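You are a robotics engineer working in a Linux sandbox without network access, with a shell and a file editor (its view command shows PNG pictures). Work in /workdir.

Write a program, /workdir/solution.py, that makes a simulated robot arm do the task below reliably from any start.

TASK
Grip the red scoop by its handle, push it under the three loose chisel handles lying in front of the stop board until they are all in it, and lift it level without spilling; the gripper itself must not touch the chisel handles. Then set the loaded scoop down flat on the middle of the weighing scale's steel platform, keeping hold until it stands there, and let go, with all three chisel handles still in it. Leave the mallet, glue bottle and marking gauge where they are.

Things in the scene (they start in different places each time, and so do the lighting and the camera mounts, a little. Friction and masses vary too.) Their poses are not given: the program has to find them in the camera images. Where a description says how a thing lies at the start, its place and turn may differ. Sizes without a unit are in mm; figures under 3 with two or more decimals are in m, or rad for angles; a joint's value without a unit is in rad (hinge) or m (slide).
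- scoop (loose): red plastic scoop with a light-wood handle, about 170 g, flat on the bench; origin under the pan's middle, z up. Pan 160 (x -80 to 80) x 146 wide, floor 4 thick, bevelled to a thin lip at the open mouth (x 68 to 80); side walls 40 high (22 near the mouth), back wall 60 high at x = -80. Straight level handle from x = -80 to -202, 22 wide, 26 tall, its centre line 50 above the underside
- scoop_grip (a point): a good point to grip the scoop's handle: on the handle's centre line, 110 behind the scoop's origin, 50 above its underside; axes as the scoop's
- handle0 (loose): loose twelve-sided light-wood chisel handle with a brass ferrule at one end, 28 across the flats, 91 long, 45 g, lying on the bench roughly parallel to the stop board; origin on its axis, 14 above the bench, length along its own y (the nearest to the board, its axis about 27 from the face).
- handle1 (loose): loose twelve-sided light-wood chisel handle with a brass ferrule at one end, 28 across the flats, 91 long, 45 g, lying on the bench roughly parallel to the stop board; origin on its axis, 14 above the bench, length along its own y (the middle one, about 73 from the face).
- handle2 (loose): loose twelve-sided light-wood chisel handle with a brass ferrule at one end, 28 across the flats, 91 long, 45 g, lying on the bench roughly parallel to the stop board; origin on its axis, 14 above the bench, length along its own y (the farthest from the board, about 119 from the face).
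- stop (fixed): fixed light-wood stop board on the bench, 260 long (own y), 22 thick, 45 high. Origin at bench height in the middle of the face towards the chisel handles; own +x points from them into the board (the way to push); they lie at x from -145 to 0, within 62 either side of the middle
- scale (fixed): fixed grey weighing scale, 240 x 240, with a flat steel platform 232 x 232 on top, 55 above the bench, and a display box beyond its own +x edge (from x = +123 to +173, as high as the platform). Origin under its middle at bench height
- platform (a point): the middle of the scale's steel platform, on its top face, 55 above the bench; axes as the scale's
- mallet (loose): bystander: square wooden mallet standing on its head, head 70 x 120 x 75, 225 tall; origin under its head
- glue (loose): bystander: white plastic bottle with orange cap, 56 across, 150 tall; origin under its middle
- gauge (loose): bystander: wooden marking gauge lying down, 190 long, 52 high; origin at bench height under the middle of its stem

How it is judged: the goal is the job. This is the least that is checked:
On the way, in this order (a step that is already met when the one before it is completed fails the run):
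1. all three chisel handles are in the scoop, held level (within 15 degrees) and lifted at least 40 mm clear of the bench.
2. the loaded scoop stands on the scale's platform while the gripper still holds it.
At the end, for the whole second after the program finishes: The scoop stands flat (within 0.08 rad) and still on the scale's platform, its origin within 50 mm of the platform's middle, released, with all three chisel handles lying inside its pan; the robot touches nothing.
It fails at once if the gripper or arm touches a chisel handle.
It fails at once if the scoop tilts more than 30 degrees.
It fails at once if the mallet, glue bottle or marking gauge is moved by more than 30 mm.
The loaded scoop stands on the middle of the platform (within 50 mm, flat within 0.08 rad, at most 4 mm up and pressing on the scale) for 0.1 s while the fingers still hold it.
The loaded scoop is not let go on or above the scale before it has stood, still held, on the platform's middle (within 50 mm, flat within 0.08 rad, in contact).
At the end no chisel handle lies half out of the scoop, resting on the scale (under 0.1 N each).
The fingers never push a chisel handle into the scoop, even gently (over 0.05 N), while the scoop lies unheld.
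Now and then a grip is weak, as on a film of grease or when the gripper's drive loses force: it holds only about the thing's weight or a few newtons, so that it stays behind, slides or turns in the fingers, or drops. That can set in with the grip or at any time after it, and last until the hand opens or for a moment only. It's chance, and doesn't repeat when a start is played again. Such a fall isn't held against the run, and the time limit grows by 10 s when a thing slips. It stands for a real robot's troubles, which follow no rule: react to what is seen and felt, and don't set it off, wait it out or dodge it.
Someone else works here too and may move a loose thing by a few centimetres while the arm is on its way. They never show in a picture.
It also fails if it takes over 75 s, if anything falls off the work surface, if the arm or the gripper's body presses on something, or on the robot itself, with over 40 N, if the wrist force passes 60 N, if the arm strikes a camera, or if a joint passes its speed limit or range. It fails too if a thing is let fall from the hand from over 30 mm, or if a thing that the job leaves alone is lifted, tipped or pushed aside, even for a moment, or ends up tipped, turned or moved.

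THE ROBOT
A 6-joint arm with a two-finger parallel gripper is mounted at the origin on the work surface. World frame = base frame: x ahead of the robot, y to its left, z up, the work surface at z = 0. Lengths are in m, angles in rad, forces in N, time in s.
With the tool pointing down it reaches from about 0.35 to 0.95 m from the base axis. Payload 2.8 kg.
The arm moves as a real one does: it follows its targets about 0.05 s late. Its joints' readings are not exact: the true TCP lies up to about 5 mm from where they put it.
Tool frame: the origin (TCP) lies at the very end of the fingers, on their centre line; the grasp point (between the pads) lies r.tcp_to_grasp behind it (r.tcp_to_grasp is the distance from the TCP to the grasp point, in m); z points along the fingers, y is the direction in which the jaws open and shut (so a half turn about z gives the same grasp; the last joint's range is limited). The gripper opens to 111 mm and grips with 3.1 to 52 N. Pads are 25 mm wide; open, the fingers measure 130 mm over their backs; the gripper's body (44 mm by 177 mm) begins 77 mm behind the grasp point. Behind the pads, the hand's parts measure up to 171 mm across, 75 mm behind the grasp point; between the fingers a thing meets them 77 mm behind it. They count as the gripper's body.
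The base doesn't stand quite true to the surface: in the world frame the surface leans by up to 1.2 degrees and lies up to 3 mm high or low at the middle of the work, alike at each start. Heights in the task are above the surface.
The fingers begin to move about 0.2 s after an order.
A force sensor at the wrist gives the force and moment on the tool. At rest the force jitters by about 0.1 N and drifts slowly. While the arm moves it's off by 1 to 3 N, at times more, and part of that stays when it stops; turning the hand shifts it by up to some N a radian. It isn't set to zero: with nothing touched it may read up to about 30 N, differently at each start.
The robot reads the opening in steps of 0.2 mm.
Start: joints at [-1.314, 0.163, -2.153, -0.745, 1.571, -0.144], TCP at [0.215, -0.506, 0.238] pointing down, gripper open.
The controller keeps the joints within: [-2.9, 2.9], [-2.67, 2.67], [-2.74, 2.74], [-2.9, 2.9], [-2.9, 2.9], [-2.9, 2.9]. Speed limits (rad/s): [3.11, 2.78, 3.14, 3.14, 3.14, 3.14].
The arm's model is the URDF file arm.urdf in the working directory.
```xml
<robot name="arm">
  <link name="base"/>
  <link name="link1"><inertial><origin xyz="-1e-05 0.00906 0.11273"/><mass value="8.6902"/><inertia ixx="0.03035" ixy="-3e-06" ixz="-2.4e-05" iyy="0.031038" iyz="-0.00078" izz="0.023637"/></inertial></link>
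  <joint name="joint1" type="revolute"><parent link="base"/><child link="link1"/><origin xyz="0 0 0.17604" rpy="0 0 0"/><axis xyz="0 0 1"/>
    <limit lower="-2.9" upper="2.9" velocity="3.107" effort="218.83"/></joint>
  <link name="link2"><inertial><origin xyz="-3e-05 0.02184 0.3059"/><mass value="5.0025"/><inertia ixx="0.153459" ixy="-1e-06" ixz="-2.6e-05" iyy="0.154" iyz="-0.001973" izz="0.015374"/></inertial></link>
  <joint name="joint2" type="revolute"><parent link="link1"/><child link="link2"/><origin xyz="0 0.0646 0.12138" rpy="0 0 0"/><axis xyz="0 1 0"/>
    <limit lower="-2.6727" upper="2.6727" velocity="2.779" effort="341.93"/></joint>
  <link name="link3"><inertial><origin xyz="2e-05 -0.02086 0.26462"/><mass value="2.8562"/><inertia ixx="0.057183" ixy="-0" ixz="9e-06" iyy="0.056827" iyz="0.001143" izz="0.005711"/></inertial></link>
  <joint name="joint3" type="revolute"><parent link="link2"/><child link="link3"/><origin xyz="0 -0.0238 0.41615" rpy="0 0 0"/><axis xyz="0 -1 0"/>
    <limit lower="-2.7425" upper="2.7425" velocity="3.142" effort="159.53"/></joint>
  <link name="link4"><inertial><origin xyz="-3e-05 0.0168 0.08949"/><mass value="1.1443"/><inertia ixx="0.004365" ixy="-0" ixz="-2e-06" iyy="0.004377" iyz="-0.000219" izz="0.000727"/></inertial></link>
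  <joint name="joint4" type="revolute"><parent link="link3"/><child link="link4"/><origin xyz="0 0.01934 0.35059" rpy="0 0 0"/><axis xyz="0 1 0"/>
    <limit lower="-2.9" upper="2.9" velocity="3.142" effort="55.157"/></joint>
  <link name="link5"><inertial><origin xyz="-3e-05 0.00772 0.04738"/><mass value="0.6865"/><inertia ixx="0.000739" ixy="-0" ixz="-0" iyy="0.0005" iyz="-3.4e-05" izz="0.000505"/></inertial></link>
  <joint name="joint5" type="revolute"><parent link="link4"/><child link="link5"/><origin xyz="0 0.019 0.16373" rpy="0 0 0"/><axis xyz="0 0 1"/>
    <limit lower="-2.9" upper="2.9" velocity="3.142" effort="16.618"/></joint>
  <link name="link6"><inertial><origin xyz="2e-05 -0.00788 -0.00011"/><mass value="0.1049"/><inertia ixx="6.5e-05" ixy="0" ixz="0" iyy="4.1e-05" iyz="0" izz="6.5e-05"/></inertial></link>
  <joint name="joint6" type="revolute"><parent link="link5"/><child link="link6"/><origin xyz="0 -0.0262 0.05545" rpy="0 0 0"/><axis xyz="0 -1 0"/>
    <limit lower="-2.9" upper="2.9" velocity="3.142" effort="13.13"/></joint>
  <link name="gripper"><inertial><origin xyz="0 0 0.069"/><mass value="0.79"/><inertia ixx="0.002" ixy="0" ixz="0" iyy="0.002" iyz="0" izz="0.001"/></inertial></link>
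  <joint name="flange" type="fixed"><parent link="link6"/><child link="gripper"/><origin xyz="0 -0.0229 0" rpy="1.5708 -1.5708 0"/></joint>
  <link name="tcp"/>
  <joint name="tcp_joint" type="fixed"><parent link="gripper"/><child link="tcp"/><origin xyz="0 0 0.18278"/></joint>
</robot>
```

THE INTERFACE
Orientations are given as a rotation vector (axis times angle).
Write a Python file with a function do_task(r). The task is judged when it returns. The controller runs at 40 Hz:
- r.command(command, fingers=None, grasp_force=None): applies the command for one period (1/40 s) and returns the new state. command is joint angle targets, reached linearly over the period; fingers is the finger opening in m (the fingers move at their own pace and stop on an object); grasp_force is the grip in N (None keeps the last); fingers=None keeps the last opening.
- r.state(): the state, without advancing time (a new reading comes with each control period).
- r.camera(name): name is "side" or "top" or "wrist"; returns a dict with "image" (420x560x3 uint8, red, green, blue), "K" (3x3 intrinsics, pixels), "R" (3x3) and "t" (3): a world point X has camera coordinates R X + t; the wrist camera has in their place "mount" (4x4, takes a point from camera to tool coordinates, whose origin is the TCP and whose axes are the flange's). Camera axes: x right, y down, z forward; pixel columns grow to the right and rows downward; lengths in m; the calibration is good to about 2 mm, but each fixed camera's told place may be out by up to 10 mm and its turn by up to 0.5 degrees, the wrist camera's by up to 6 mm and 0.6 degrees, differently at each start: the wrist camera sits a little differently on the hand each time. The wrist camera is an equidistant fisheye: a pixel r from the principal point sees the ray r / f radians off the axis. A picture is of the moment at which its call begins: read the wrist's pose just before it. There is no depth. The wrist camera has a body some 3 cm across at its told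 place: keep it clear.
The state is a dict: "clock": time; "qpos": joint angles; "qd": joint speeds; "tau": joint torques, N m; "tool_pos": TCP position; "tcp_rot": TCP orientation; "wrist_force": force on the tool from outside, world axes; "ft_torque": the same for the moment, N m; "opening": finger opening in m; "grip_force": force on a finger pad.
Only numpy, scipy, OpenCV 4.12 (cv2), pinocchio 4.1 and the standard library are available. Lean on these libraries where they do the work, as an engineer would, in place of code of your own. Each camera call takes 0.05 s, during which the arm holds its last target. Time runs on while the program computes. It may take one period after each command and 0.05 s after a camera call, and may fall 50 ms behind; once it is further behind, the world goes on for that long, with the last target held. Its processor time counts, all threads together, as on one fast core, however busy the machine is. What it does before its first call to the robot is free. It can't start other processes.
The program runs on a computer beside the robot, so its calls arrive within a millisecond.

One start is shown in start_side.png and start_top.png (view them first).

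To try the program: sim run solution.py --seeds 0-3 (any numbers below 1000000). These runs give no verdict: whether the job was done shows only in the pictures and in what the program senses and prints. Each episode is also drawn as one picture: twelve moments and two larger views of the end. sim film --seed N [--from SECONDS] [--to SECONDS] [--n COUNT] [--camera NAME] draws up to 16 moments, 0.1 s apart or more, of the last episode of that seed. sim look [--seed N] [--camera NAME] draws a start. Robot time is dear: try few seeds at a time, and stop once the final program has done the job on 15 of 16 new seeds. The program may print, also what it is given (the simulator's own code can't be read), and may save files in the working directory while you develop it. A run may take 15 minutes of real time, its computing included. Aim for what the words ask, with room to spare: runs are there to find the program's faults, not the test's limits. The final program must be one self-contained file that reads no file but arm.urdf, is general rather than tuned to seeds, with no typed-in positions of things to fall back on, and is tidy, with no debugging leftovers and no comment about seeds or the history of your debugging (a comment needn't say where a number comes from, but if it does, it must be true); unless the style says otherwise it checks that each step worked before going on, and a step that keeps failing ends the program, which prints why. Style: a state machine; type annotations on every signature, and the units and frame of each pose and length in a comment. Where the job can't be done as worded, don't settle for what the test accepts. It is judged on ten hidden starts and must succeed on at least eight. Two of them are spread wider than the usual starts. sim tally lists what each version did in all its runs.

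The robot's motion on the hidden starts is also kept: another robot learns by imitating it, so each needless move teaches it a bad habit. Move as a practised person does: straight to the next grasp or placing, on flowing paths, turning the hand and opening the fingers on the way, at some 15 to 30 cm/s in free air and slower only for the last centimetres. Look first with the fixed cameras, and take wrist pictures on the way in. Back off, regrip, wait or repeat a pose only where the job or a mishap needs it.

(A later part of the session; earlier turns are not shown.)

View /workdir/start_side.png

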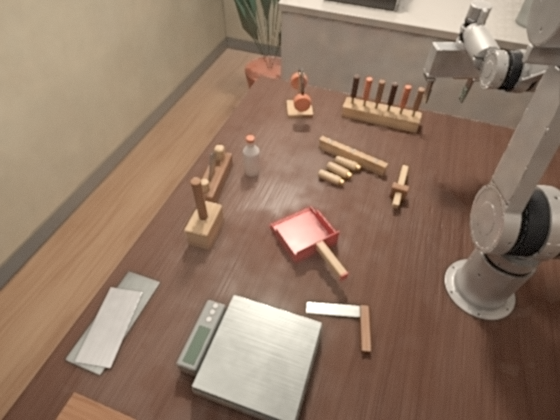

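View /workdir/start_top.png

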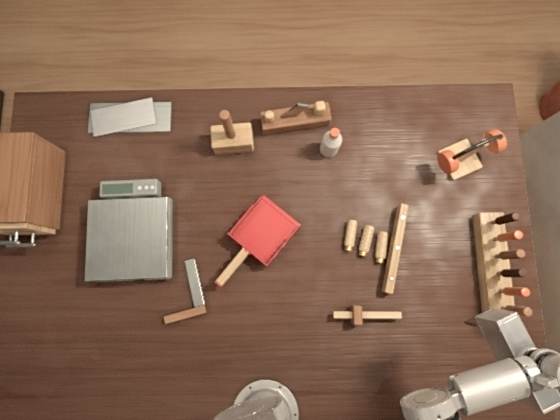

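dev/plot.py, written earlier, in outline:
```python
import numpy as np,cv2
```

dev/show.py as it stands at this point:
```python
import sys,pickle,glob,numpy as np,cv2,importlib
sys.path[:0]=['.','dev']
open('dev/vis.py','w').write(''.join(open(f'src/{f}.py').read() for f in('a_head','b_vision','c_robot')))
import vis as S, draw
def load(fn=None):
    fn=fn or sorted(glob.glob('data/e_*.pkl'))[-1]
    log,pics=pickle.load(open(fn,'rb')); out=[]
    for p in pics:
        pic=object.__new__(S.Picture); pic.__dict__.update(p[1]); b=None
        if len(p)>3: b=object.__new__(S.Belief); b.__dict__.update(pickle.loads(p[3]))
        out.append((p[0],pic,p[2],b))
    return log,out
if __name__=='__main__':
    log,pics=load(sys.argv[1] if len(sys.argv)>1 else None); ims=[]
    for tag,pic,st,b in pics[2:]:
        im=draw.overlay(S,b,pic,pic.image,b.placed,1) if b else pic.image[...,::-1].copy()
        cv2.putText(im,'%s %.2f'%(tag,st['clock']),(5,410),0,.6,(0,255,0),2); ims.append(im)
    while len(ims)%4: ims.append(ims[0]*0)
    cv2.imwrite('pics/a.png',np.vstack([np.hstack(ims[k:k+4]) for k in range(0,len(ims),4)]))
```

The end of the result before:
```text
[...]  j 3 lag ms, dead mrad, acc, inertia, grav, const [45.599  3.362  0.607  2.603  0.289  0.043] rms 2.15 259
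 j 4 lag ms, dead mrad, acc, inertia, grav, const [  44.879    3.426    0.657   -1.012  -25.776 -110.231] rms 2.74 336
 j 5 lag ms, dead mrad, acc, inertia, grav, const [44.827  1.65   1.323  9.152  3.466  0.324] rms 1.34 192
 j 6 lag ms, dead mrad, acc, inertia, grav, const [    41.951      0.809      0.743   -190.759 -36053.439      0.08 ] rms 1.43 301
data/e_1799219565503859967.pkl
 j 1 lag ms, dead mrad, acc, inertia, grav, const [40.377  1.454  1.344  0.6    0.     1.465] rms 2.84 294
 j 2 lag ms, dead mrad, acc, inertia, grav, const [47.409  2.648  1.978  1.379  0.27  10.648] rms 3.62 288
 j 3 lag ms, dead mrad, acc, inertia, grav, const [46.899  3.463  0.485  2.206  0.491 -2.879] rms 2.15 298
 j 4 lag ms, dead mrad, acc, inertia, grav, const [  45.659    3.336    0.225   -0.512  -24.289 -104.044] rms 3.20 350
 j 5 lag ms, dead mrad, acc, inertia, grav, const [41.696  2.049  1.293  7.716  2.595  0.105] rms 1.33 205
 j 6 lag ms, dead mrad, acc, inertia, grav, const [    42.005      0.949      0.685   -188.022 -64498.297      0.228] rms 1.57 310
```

```bash
cd /workdir; cat >> dev/sysid.py <<'E'
    tau=np.array([l[1]['tau'] for l in log]); out.append((t,Q,q,qd,qdd,tau,G,I,ok,tag))
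pickle.dump(out,open('data/sysid.pkl','wb'))
import plot
t,Q,q,qd,qdd,tau,G,I,ok,tag=out[1]
ser={}
for j in (0,1,2,3):
    ser[f'j{j+1} err-45ms*qd (red), qd*20']=np.c_[np.clip((Q-q-.045*qd)[:,j]*1e3,-15,15),np.clip(qd[:,j]*20,-15,15)]
    ser[f'tau-G {j+1}, inertial']=np.c_[np.clip((tau-G)[:,j],-25,25),np.clip(I[:,j],-25,25)]
plot.plot(t,ser,tag,'pics/b.png',H=200)
E
python dev/sysid.py >/dev/null
```

View /workdir/pics/b.png

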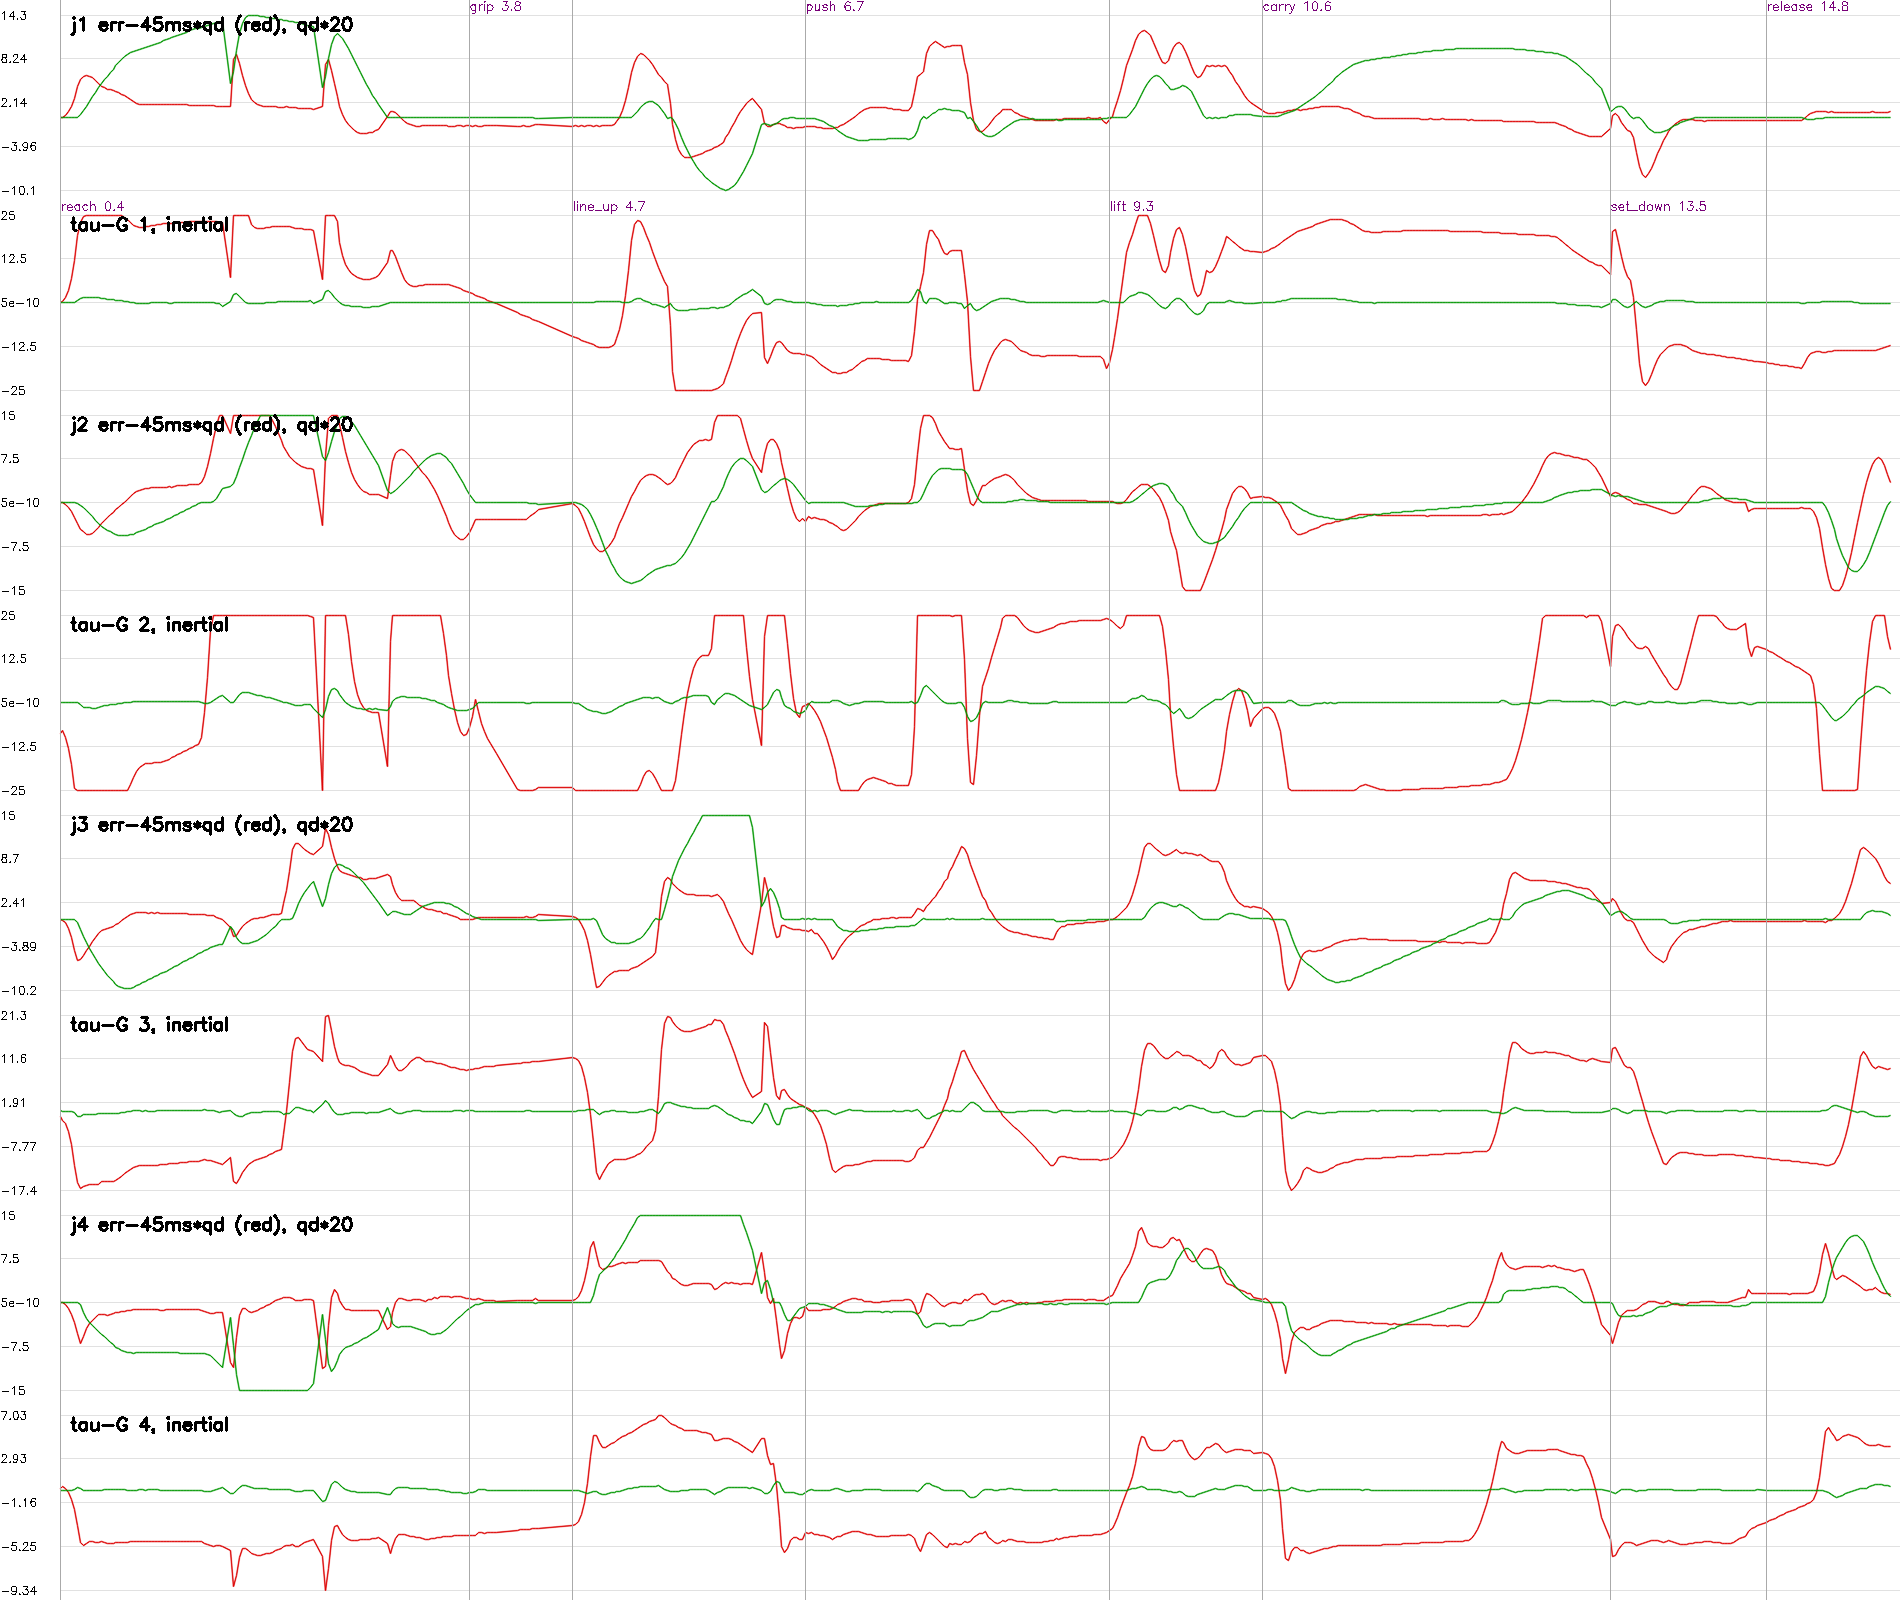

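```bash
cd /workdir; cat > dev/sysid2.py <<'E'
import sys; sys.path.insert(0,'dev')
import numpy as np,pickle,plot
np.set_printoptions(precision=2,suppress=True,linewidth=200)
out=pickle.load(open('data/sysid.pkl','rb'))
K=[]
for j in range(6):
    X=[];Y=[]
    for t,Q,q,qd,qdd,tau,G,I,ok,tag in out:
        e=Q-q; Qd=np.vstack([np.zeros(6),np.diff(Q,axis=0)/.025]); Qd1=np.vstack([np.zeros(6),Qd[:-1]])
        k=(ok&(np.abs(e).max(1)>.02))[1:]
        X.append(np.diff(np.c_[e[:,j],qd[:,j],Qd[:,j],Qd1[:,j]],axis=0)[k]); Y.append(np.diff((tau-G)[:,j])[k])
    X=np.vstack(X);Y=np.concatenate(Y); c=np.linalg.lstsq(X,Y,rcond=None)[0]; print(j+1,c,np.std(Y-X@c),np.std(Y)); K.append(c)
t,Q,q,qd,qdd,tau,G,I,ok,tag=out[1]; e=Q-q; Qd=np.vstack([np.zeros(6),np.diff(Q,axis=0)/.025]); Qd1=np.vstack([np.zeros(6),Qd[:-1]])
ser={'max e, max Qd*45':np.c_[np.minimum(np.abs(e).max(1)*1e3,20),np.minimum(np.abs(Qd).max(1)*45,20)]}
for j in range(6):
    it=((tau-G)[:,j]-np.c_[e[:,j],qd[:,j],Qd[:,j],Qd1[:,j]]@K[j])/K[j][0]*1e3
    ser[f'j{j+1} I/Kp (red), e']=np.c_[np.clip(it,-12,12),np.clip(e[:,j]*1e3,-12,12)]
plot.plot(t,ser,tag,'pics/b.png',H=220)
E
python dev/sysid2.py
```

View /workdir/pics/b.png

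```text
1 [3018.67 -213.9   -21.4   103.58] 0.3602370961701638 2.2442990590367327
2 [4871.25 -300.69  -78.49  172.14] 0.9082126406881819 6.206900419609978
3 [2320.61  -98.91  -32.27   33.04] 0.22077875521368515 1.5406988358977503
4 [815.97 -17.58 -10.41  -5.71] 0.0827624670122387 0.44020332696330877
5 [394.82  -4.64  -5.33  -5.99] 0.032591823668274525 0.17121588440437074
6 [366.26  -2.97  -3.98  -7.85] 0.027693141636407587 0.09272877044982603
```

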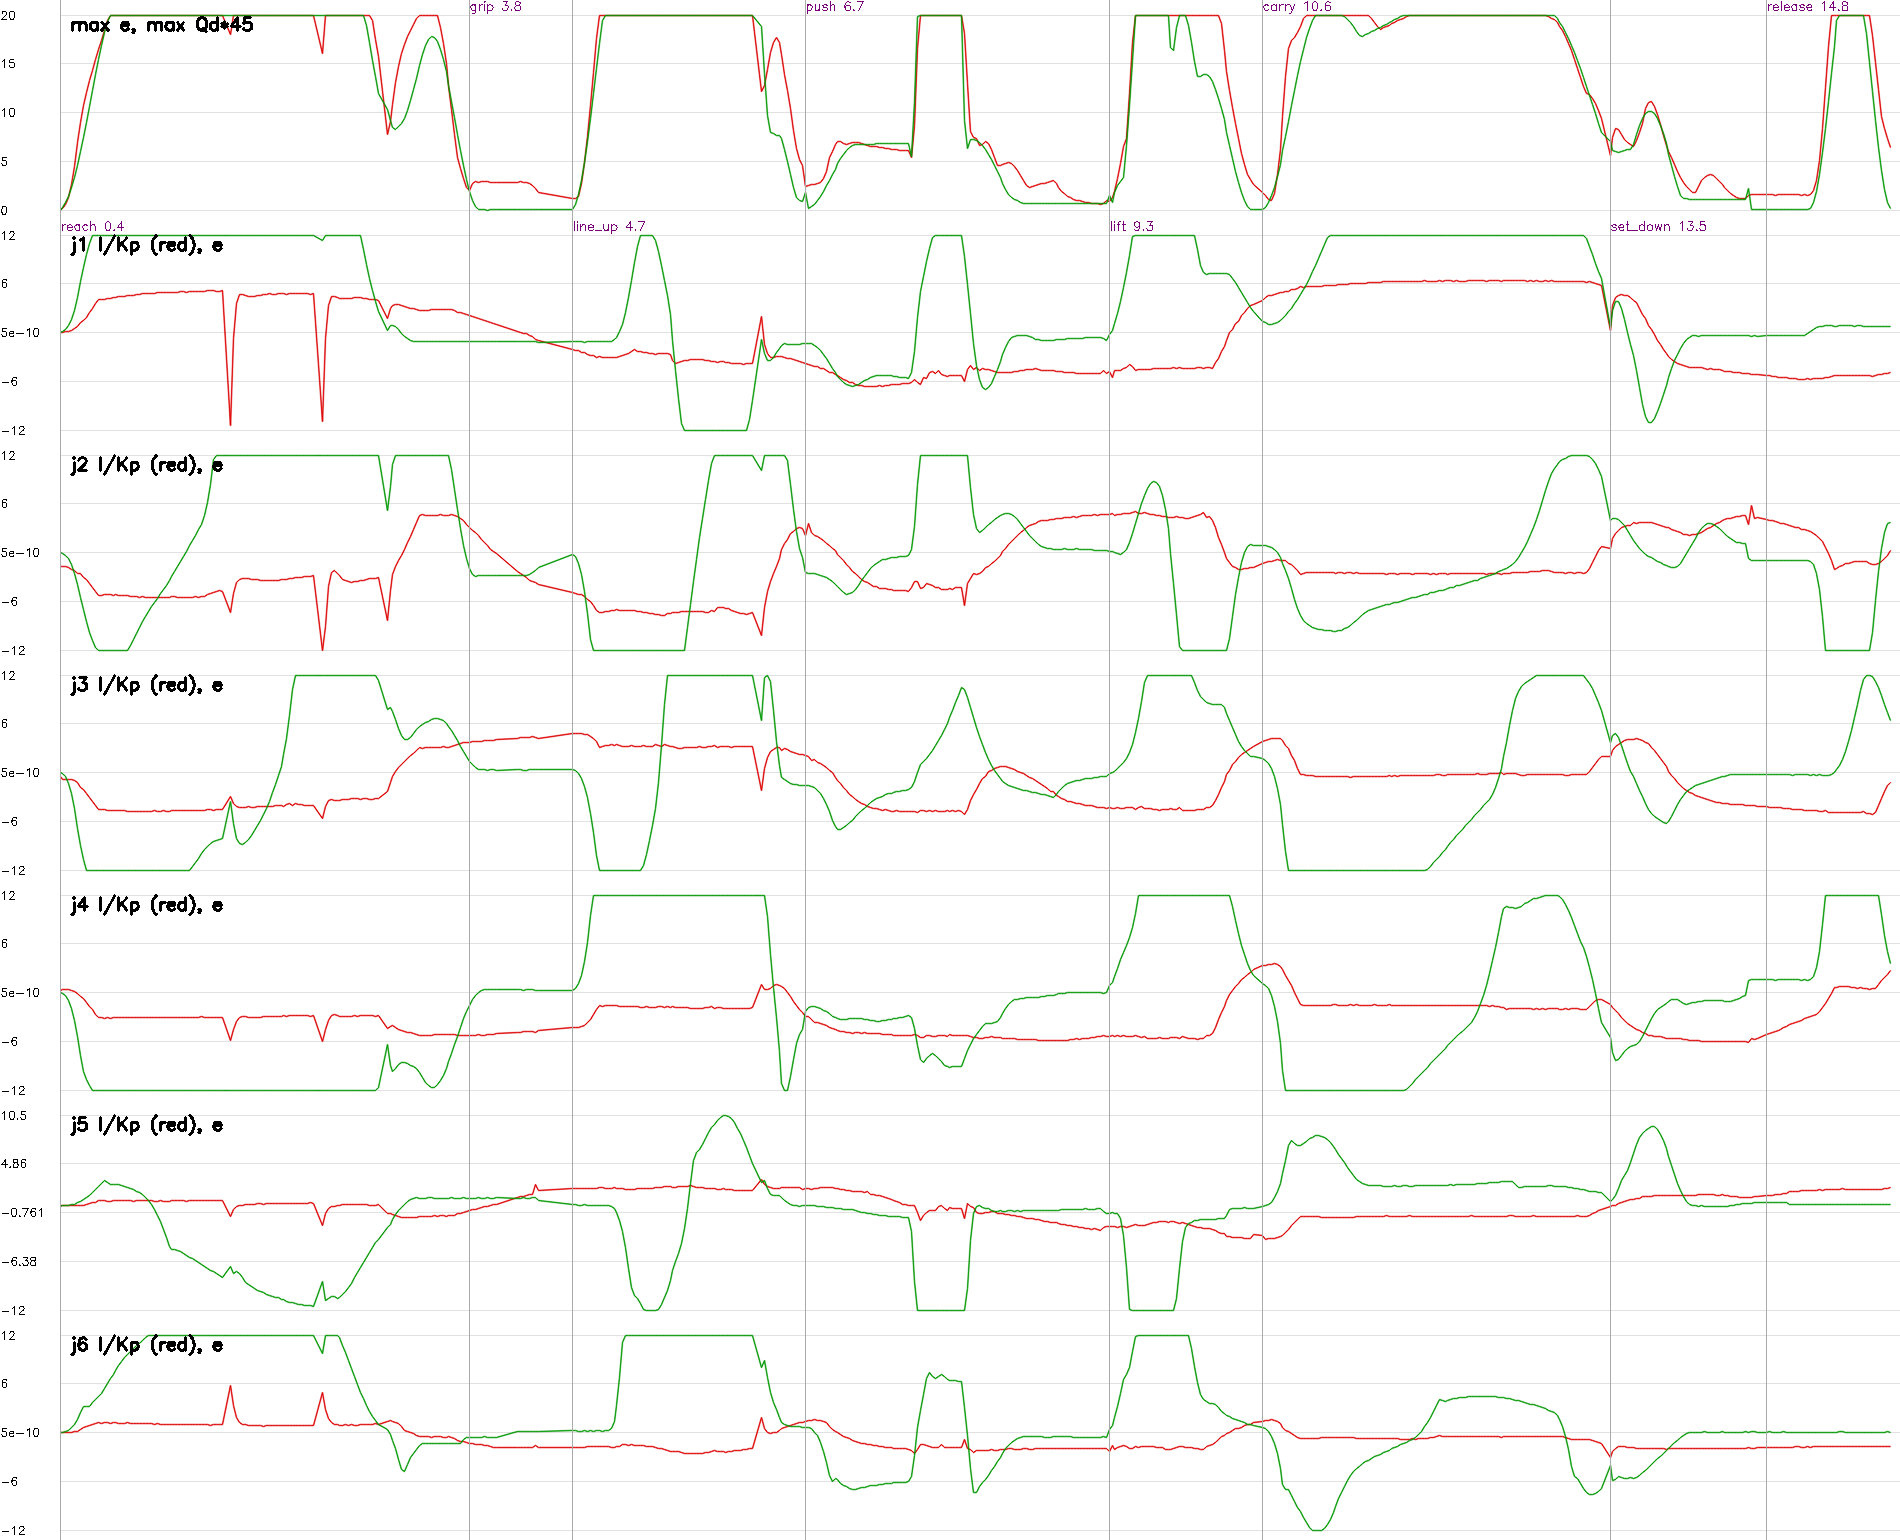

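```bash
cd /workdir; cat > dev/jsim.py <<'E'
import sys; sys.path.insert(0,'dev')
import numpy as np,pickle,plot,pinocchio as pin
np.set_printoptions(precision=2,suppress=True,linewidth=200)
out=pickle.load(open('data/sysid.pkl','rb'))
m=pin.buildModelFromUrdf('arm.urdf'); d=m.createData(); f=m.getFrameId('tcp')
Kp=np.array([3019,4871,2320,816,395,366.]); Kd=np.array([214,300,99,17.6,4.6,3.])
def ident(o):
    t,Q,q,qd,qdd,tau,G,I,ok,tag=o; C=[]
    for j in range(6):
        k=ok&(np.abs(qd[:,j])>.03); X=np.c_[np.sign(qd[:,j]),qd[:,j],qdd[:,j],np.ones(len(t))][k]
        C.append(np.linalg.lstsq(X,(tau-G-I)[k,j],rcond=None)[0])
    return np.array(C).T
def sim(o,C,comp):
    t,Q,q0,*_=o; F,B,A,c=C; A=np.maximum(A,.05)
    q=q0[0].copy(); v=np.zeros(6); it=np.zeros(6); ref=q.copy(); last=q.copy(); buf=[q.copy()]*25; res=[]; h=.001
    for k in range(len(t)):
        gap=int(round((t[k]-t[k-1]-.025)/h)) if k else 0
        cmd=comp(Q[k],gap*h+.025); M=np.diag(pin.crba(m,d,q))+A
        for s in range(-gap,25):
            buf.append(last+(cmd-last)*max(s+1,0)/25); r=buf.pop(0); rv=(r-ref)/.017; ref=ref+rv*h
            if np.abs(rv).max()<.3: it+=4*h*(ref-q)
            u=Kp*(ref-q+it)+Kd*(rv-v)-B*v-c
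            vn=v+u*h/M; v=np.sign(vn)*np.maximum(np.abs(vn)-F*h/M,0); q=q+v*h
        last=cmd; res.append(np.r_[q,ref])
    return np.array(res)
class W:
    def __init__(s,g,acc=0,width=.0008): s.D=g*np.array([4.3,4.3,4,4.4,1.6,1.2])*1e-3; s.q=None; s.dir=np.zeros(6); s.l=np.zeros(6); s.w=width; s.acc=acc; s.st=np.zeros(6)
    def __call__(s,Q,dt):
        st=Q-(Q if s.q is None else s.q); s.q=Q; dn=np.clip(s.dir+st/s.w,-1,1)
        s.l=s.l*(np.exp(-4*dt) if np.abs(st).max()<.3*.025 else 1)+s.D*(dn-s.dir); s.dir=dn
        a=np.clip((st-s.st)/.025**2,-4,4); s.st=st
        return Q+s.l+s.acc*np.array([1.5,3.3,1.2,.2,0,0])*1e-3*a
def lip(q):
    pin.framesForwardKinematics(m,d,q); return d.oMf[f].act(np.array([.17,0,.08])).copy()
if __name__=='__main__':
    ser={}
    for n,o in enumerate(out):
        C=ident(o); print('F/Kp',C[0]/Kp*1e3,'A',C[2],'c/Kp',C[3]/Kp*1e3)
        base=sim(o,C,lambda Q,dt:Q); print(' model rms vs real',np.std(base[:,:6]-o[2],0)*1e3)
        R=np.array([lip(x) for x in base[:,6:]]); k=np.isin(o[9],['push','lift','set_down','grip'])
        for name,c in (('real',None),('none',W(0)),('w.6',W(.6)),('w1',W(1)),('w.8acc',W(.8,1)),('w1acc',W(1,1))):
            q=o[2] if c is None else sim(o,C,c)[:,:6]; E=(np.array([lip(x) for x in q])-R)*1e3
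            print('  ',name,'rms',np.sqrt((E[k]**2).mean(0)),'max',np.abs(E[k]).max(0))
            if n==1: ser[name]=np.clip(E,-8,8)
    plot.plot(out[1][0],ser,out[1][9],'pics/b.png',H=200)
E
OMP_NUM_THREADS=1 python dev/jsim.py
```

View /workdir/pics/b.png

```text
F/Kp [4.91 4.69 4.53 4.91 1.61 1.97] A [ 6.08 18.04  2.24  0.35  0.23  0.09] c/Kp [-0.   -0.18  0.09 -0.48 -1.02  0.02]
 model rms vs real [1.01 2.12 0.88 1.67 1.93 0.82]
   real rms [1.93 1.53 2.48] max [ 9.4   4.75 11.55]
   none rms [1.83 1.32 2.25] max [ 9.06  4.52 10.9 ]
   w.6 rms [1.16 0.85 1.71] max [5.12 2.9  7.73]
   w1 rms [0.82 0.79 1.43] max [3.61 2.81 5.42]
   w.8acc rms [0.55 0.5  1.  ] max [2.86 2.47 3.71]
   w1acc rms [0.45 0.79 0.88] max [2.07 2.85 2.95]
F/Kp [4.92 4.84 4.62 4.89 1.19 2.  ] A [ 6.05 17.97  2.21  0.36  0.22  0.1 ] c/Kp [-0.04 -0.19  0.13 -0.48 -0.6   0.03]
 model rms vs real [1.2  1.05 0.81 1.04 1.48 0.7 ]
   real rms [3.13 2.31 3.43] max [ 9.79  5.89 13.06]
   none rms [2.64 2.11 3.27] max [ 8.16  6.12 12.03]
   w.6 rms [1.08 1.04 1.76] max [3.53 3.31 6.35]
   w1 rms [1.02 0.75 2.  ] max [3.07 2.56 5.94]
   w.8acc rms [0.72 0.82 1.3 ] max [3.02 3.51 4.49]
   w1acc rms [0.48 0.72 0.98] max [2.85 3.46 3.02]
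F/Kp [4.94 4.69 4.54 4.89 1.44 1.97] A [ 6.1  18.11  2.24  0.35  0.25  0.09] c/Kp [ 0.01 -0.17  0.08 -0.47 -0.98  0.01]
 model rms vs real [0.68 1.23 0.67 1.15 1.21 0.73]
   real rms [1.75 1.23 2.17] max [ 9.08  5.02 11.55]
   none rms [1.7  1.1  2.13] max [ 8.83  4.75 10.8 ]
   w.6 rms [0.93 0.67 1.55] max [4.88 3.22 7.44]
   w1 rms [0.69 0.67 1.39] max [2.46 1.73 5.17]
   w.8acc rms [0.49 0.45 0.9 ] max [2.65 2.58 3.49]
   w1acc rms [0.47 0.51 0.83] max [1.46 2.14 2.91]
F/Kp [4.9  4.78 4.44 4.98 1.59 1.97] A [ 6.03 17.95  2.26  0.42  0.27  0.09] c/Kp [ 0.   -0.22  0.12 -0.42 -0.87 -0.01]
 model rms vs real [0.94 1.08 0.63 1.14 1.04 0.73]
   real rms [1.59 1.51 2.14] max [ 8.51  6.19 11.84]
   none rms [1.34 1.17 2.  ] max [ 7.3   5.22 10.73]
   w.6 rms [0.65 0.69 1.35] max [3.54 3.29 6.46]
   w1 rms [0.47 0.78 1.22] max [2.12 4.06 3.5 ]
   w.8acc rms [0.35 0.37 0.86] max [1.91 2.9  3.38]
   w1acc rms [0.26 0.36 0.74] max [1.47 2.66 2.31]
```

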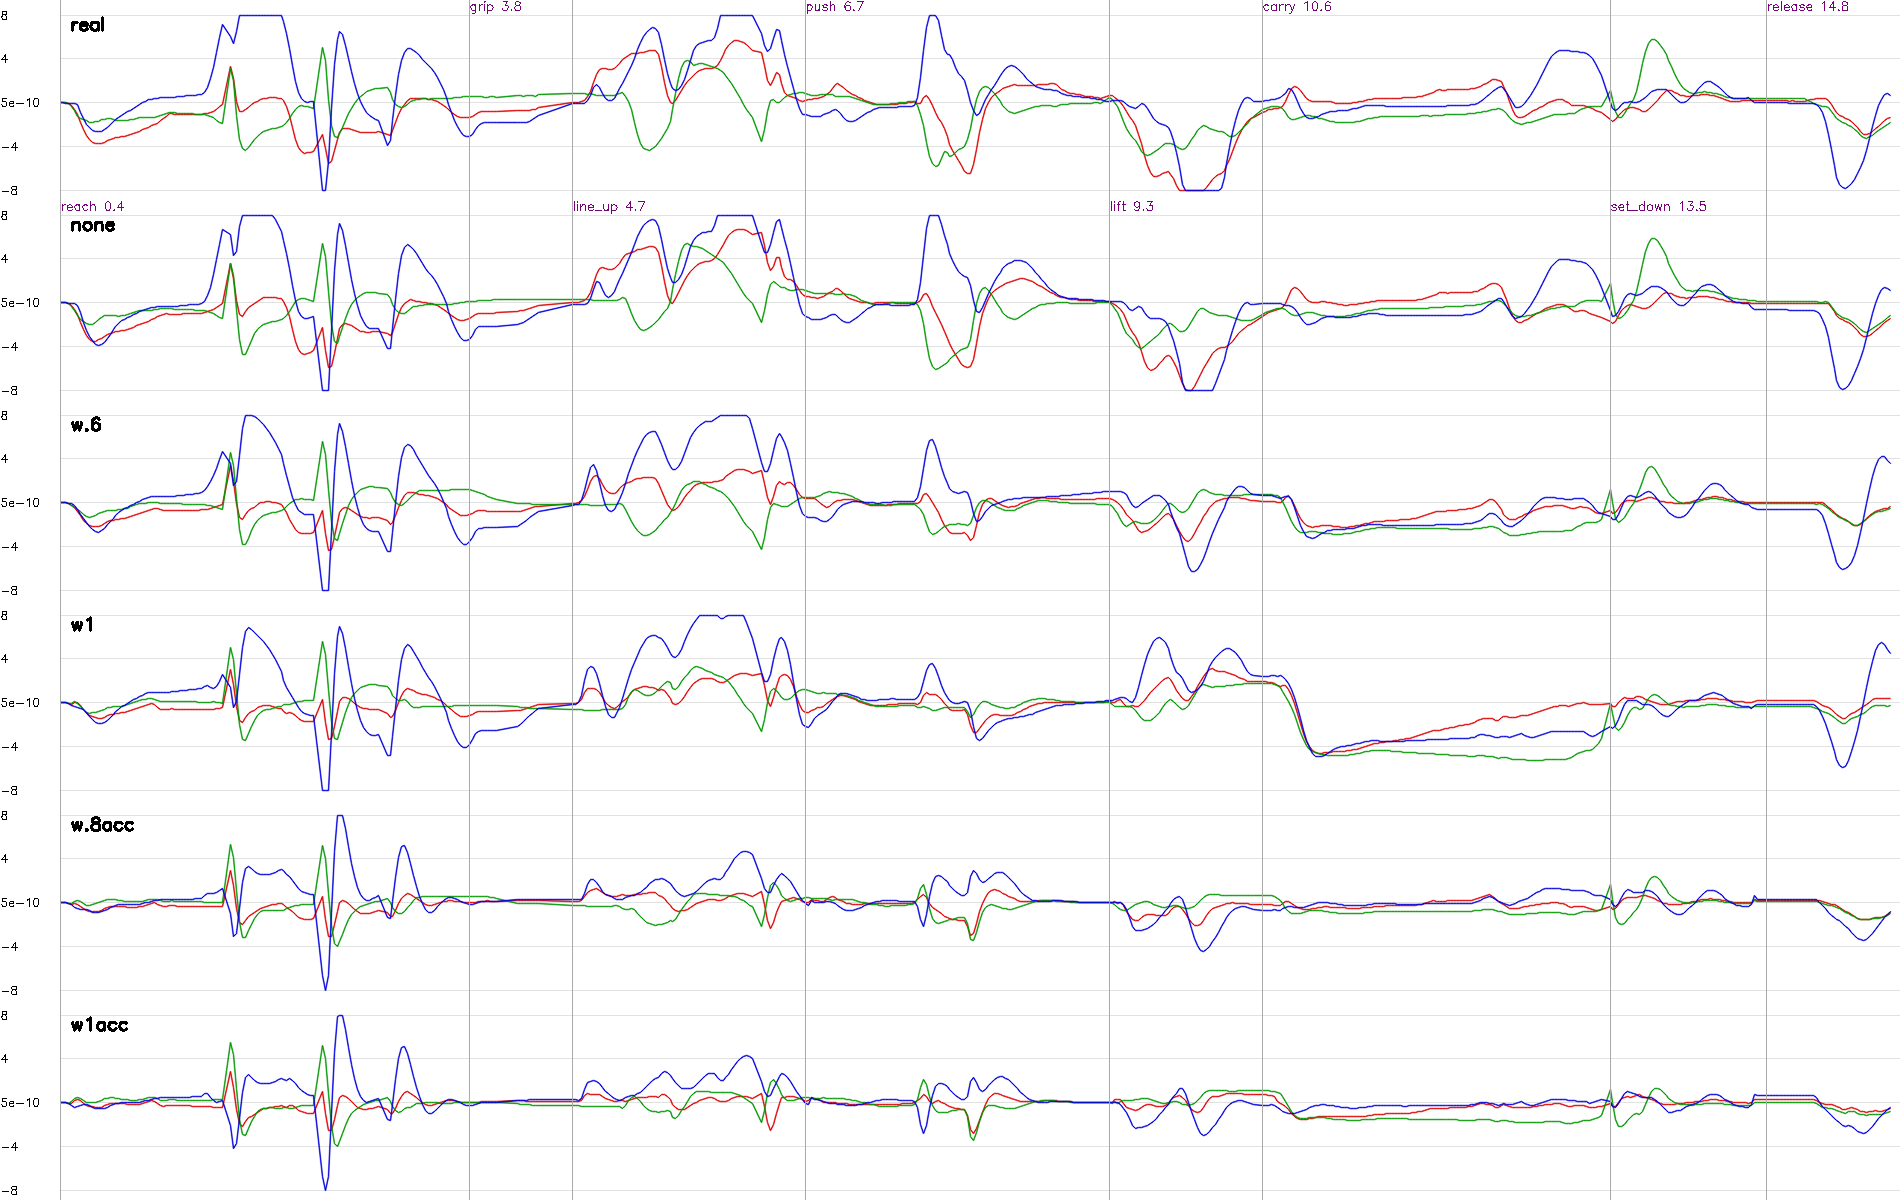

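```bash
cd /workdir; sim film --seed 3 --from 10.1 --to 11.6 --n 12 --camera wrist; python - <<'E'
import sys; sys.path.insert(0,'dev')
import show,numpy as np
np.set_printoptions(precision=2,suppress=True)
log,p=show.load('data/e_1799220572842110666.pkl')
for l in log:
    s=l[1]
    if 10.15<s['clock']<11.0: print('%.3f'%s['clock'],l[0],'g %.1f o %.4f load %.2f'%(s['grip_force'],s['opening'],l[3]),l[2][[2,4]]*1000)
E
```

```text
picture: /workdir/pics/part_2_3.png
10.167 carry g 50.0 o 0.0218 load 0.28 [ 117.61 -134.27]
10.192 carry g 50.0 o 0.0218 load 0.28 [ 117.56 -129.26]
10.217 carry g 50.0 o 0.0218 load 0.27 [ 117.5  -124.73]
10.242 carry g 50.0 o 0.0218 load 0.27 [ 117.44 -120.72]
10.267 carry g 37.5 o 0.0218 load 0.06 [ 117.38 -117.26]
10.292 carry g 20.5 o 0.0219 load 0.04 [ 117.32 -114.35]
10.317 recover g 50.1 o 0.0218 load 1.45 [ 117.15 -111.83]
10.342 recover g 50.0 o 0.0218 load 0.14 [ 116.38 -108.35]
10.367 recover g 50.0 o 0.0218 load 0.35 [ 114.52 -103.13]
10.392 recover g 50.0 o 0.0218 load 0.27 [111.27 -95.65]
10.417 recover g 50.0 o 0.0218 load 0.34 [106.61 -85.76]
10.442 recover g 50.0 o 0.0218 load 0.19 [100.76 -73.74]
10.467 recover g 50.0 o 0.0218 load 0.26 [ 94.19 -60.26]
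10.492 recover g 50.0 o 0.0218 load 0.25 [ 87.47 -46.5 ]
10.517 recover g 50.0 o 0.0218 load 0.25 [ 81.23 -33.72]
10.542 recover g 50.0 o 0.0218 load 0.26 [ 75.9  -23.02]
10.567 recover g 50.0 o 0.0218 load 0.27 [ 71.7 -15.1]
10.592 recover g 50.0 o 0.0218 load 0.47 [ 68.74 -10.14]
10.617 recover g 49.9 o 0.0218 load -0.26 [66.97 -7.78]
10.642 recover g 50.0 o 0.0218 load -0.36 [66.04 -7.15]
10.667 recover g 50.0 o 0.0218 load -0.37 [65.4  -7.13]
10.692 recover g 50.0 o 0.0218 load -0.34 [64.78 -7.13]
10.717 recover g 50.0 o 0.0218 load -0.44 [64.15 -7.13]
10.742 recover g 50.0 o 0.0218 load -0.44 [63.53 -7.13]
10.767 recover g 49.9 o 0.0218 load -0.04 [62.9  -7.13]
10.792 recover g 49.9 o 0.0218 load 0.32 [62.28 -7.13]
10.817 recover g 49.9 o 0.0218 load 0.23 [61.65 -7.13]
10.842 recover g 49.9 o 0.0218 load 0.26 [61.03 -7.13]
10.867 recover g 49.9 o 0.0218 load 0.28 [60.4  -7.13]
10.892 recover g 49.9 o 0.0218 load 0.32 [59.78 -7.13]
10.917 recover g 49.9 o 0.0218 load 0.24 [59.15 -7.13]
10.942 recover g 49.9 o 0.0218 load 0.32 [58.53 -7.13]
10.967 recover g 49.9 o 0.0218 load 0.30 [57.9  -7.13]
10.992 recover g 49.9 o 0.0218 load 0.28 [57.28 -7.13]
```

View /workdir/pics/part_2_3.png

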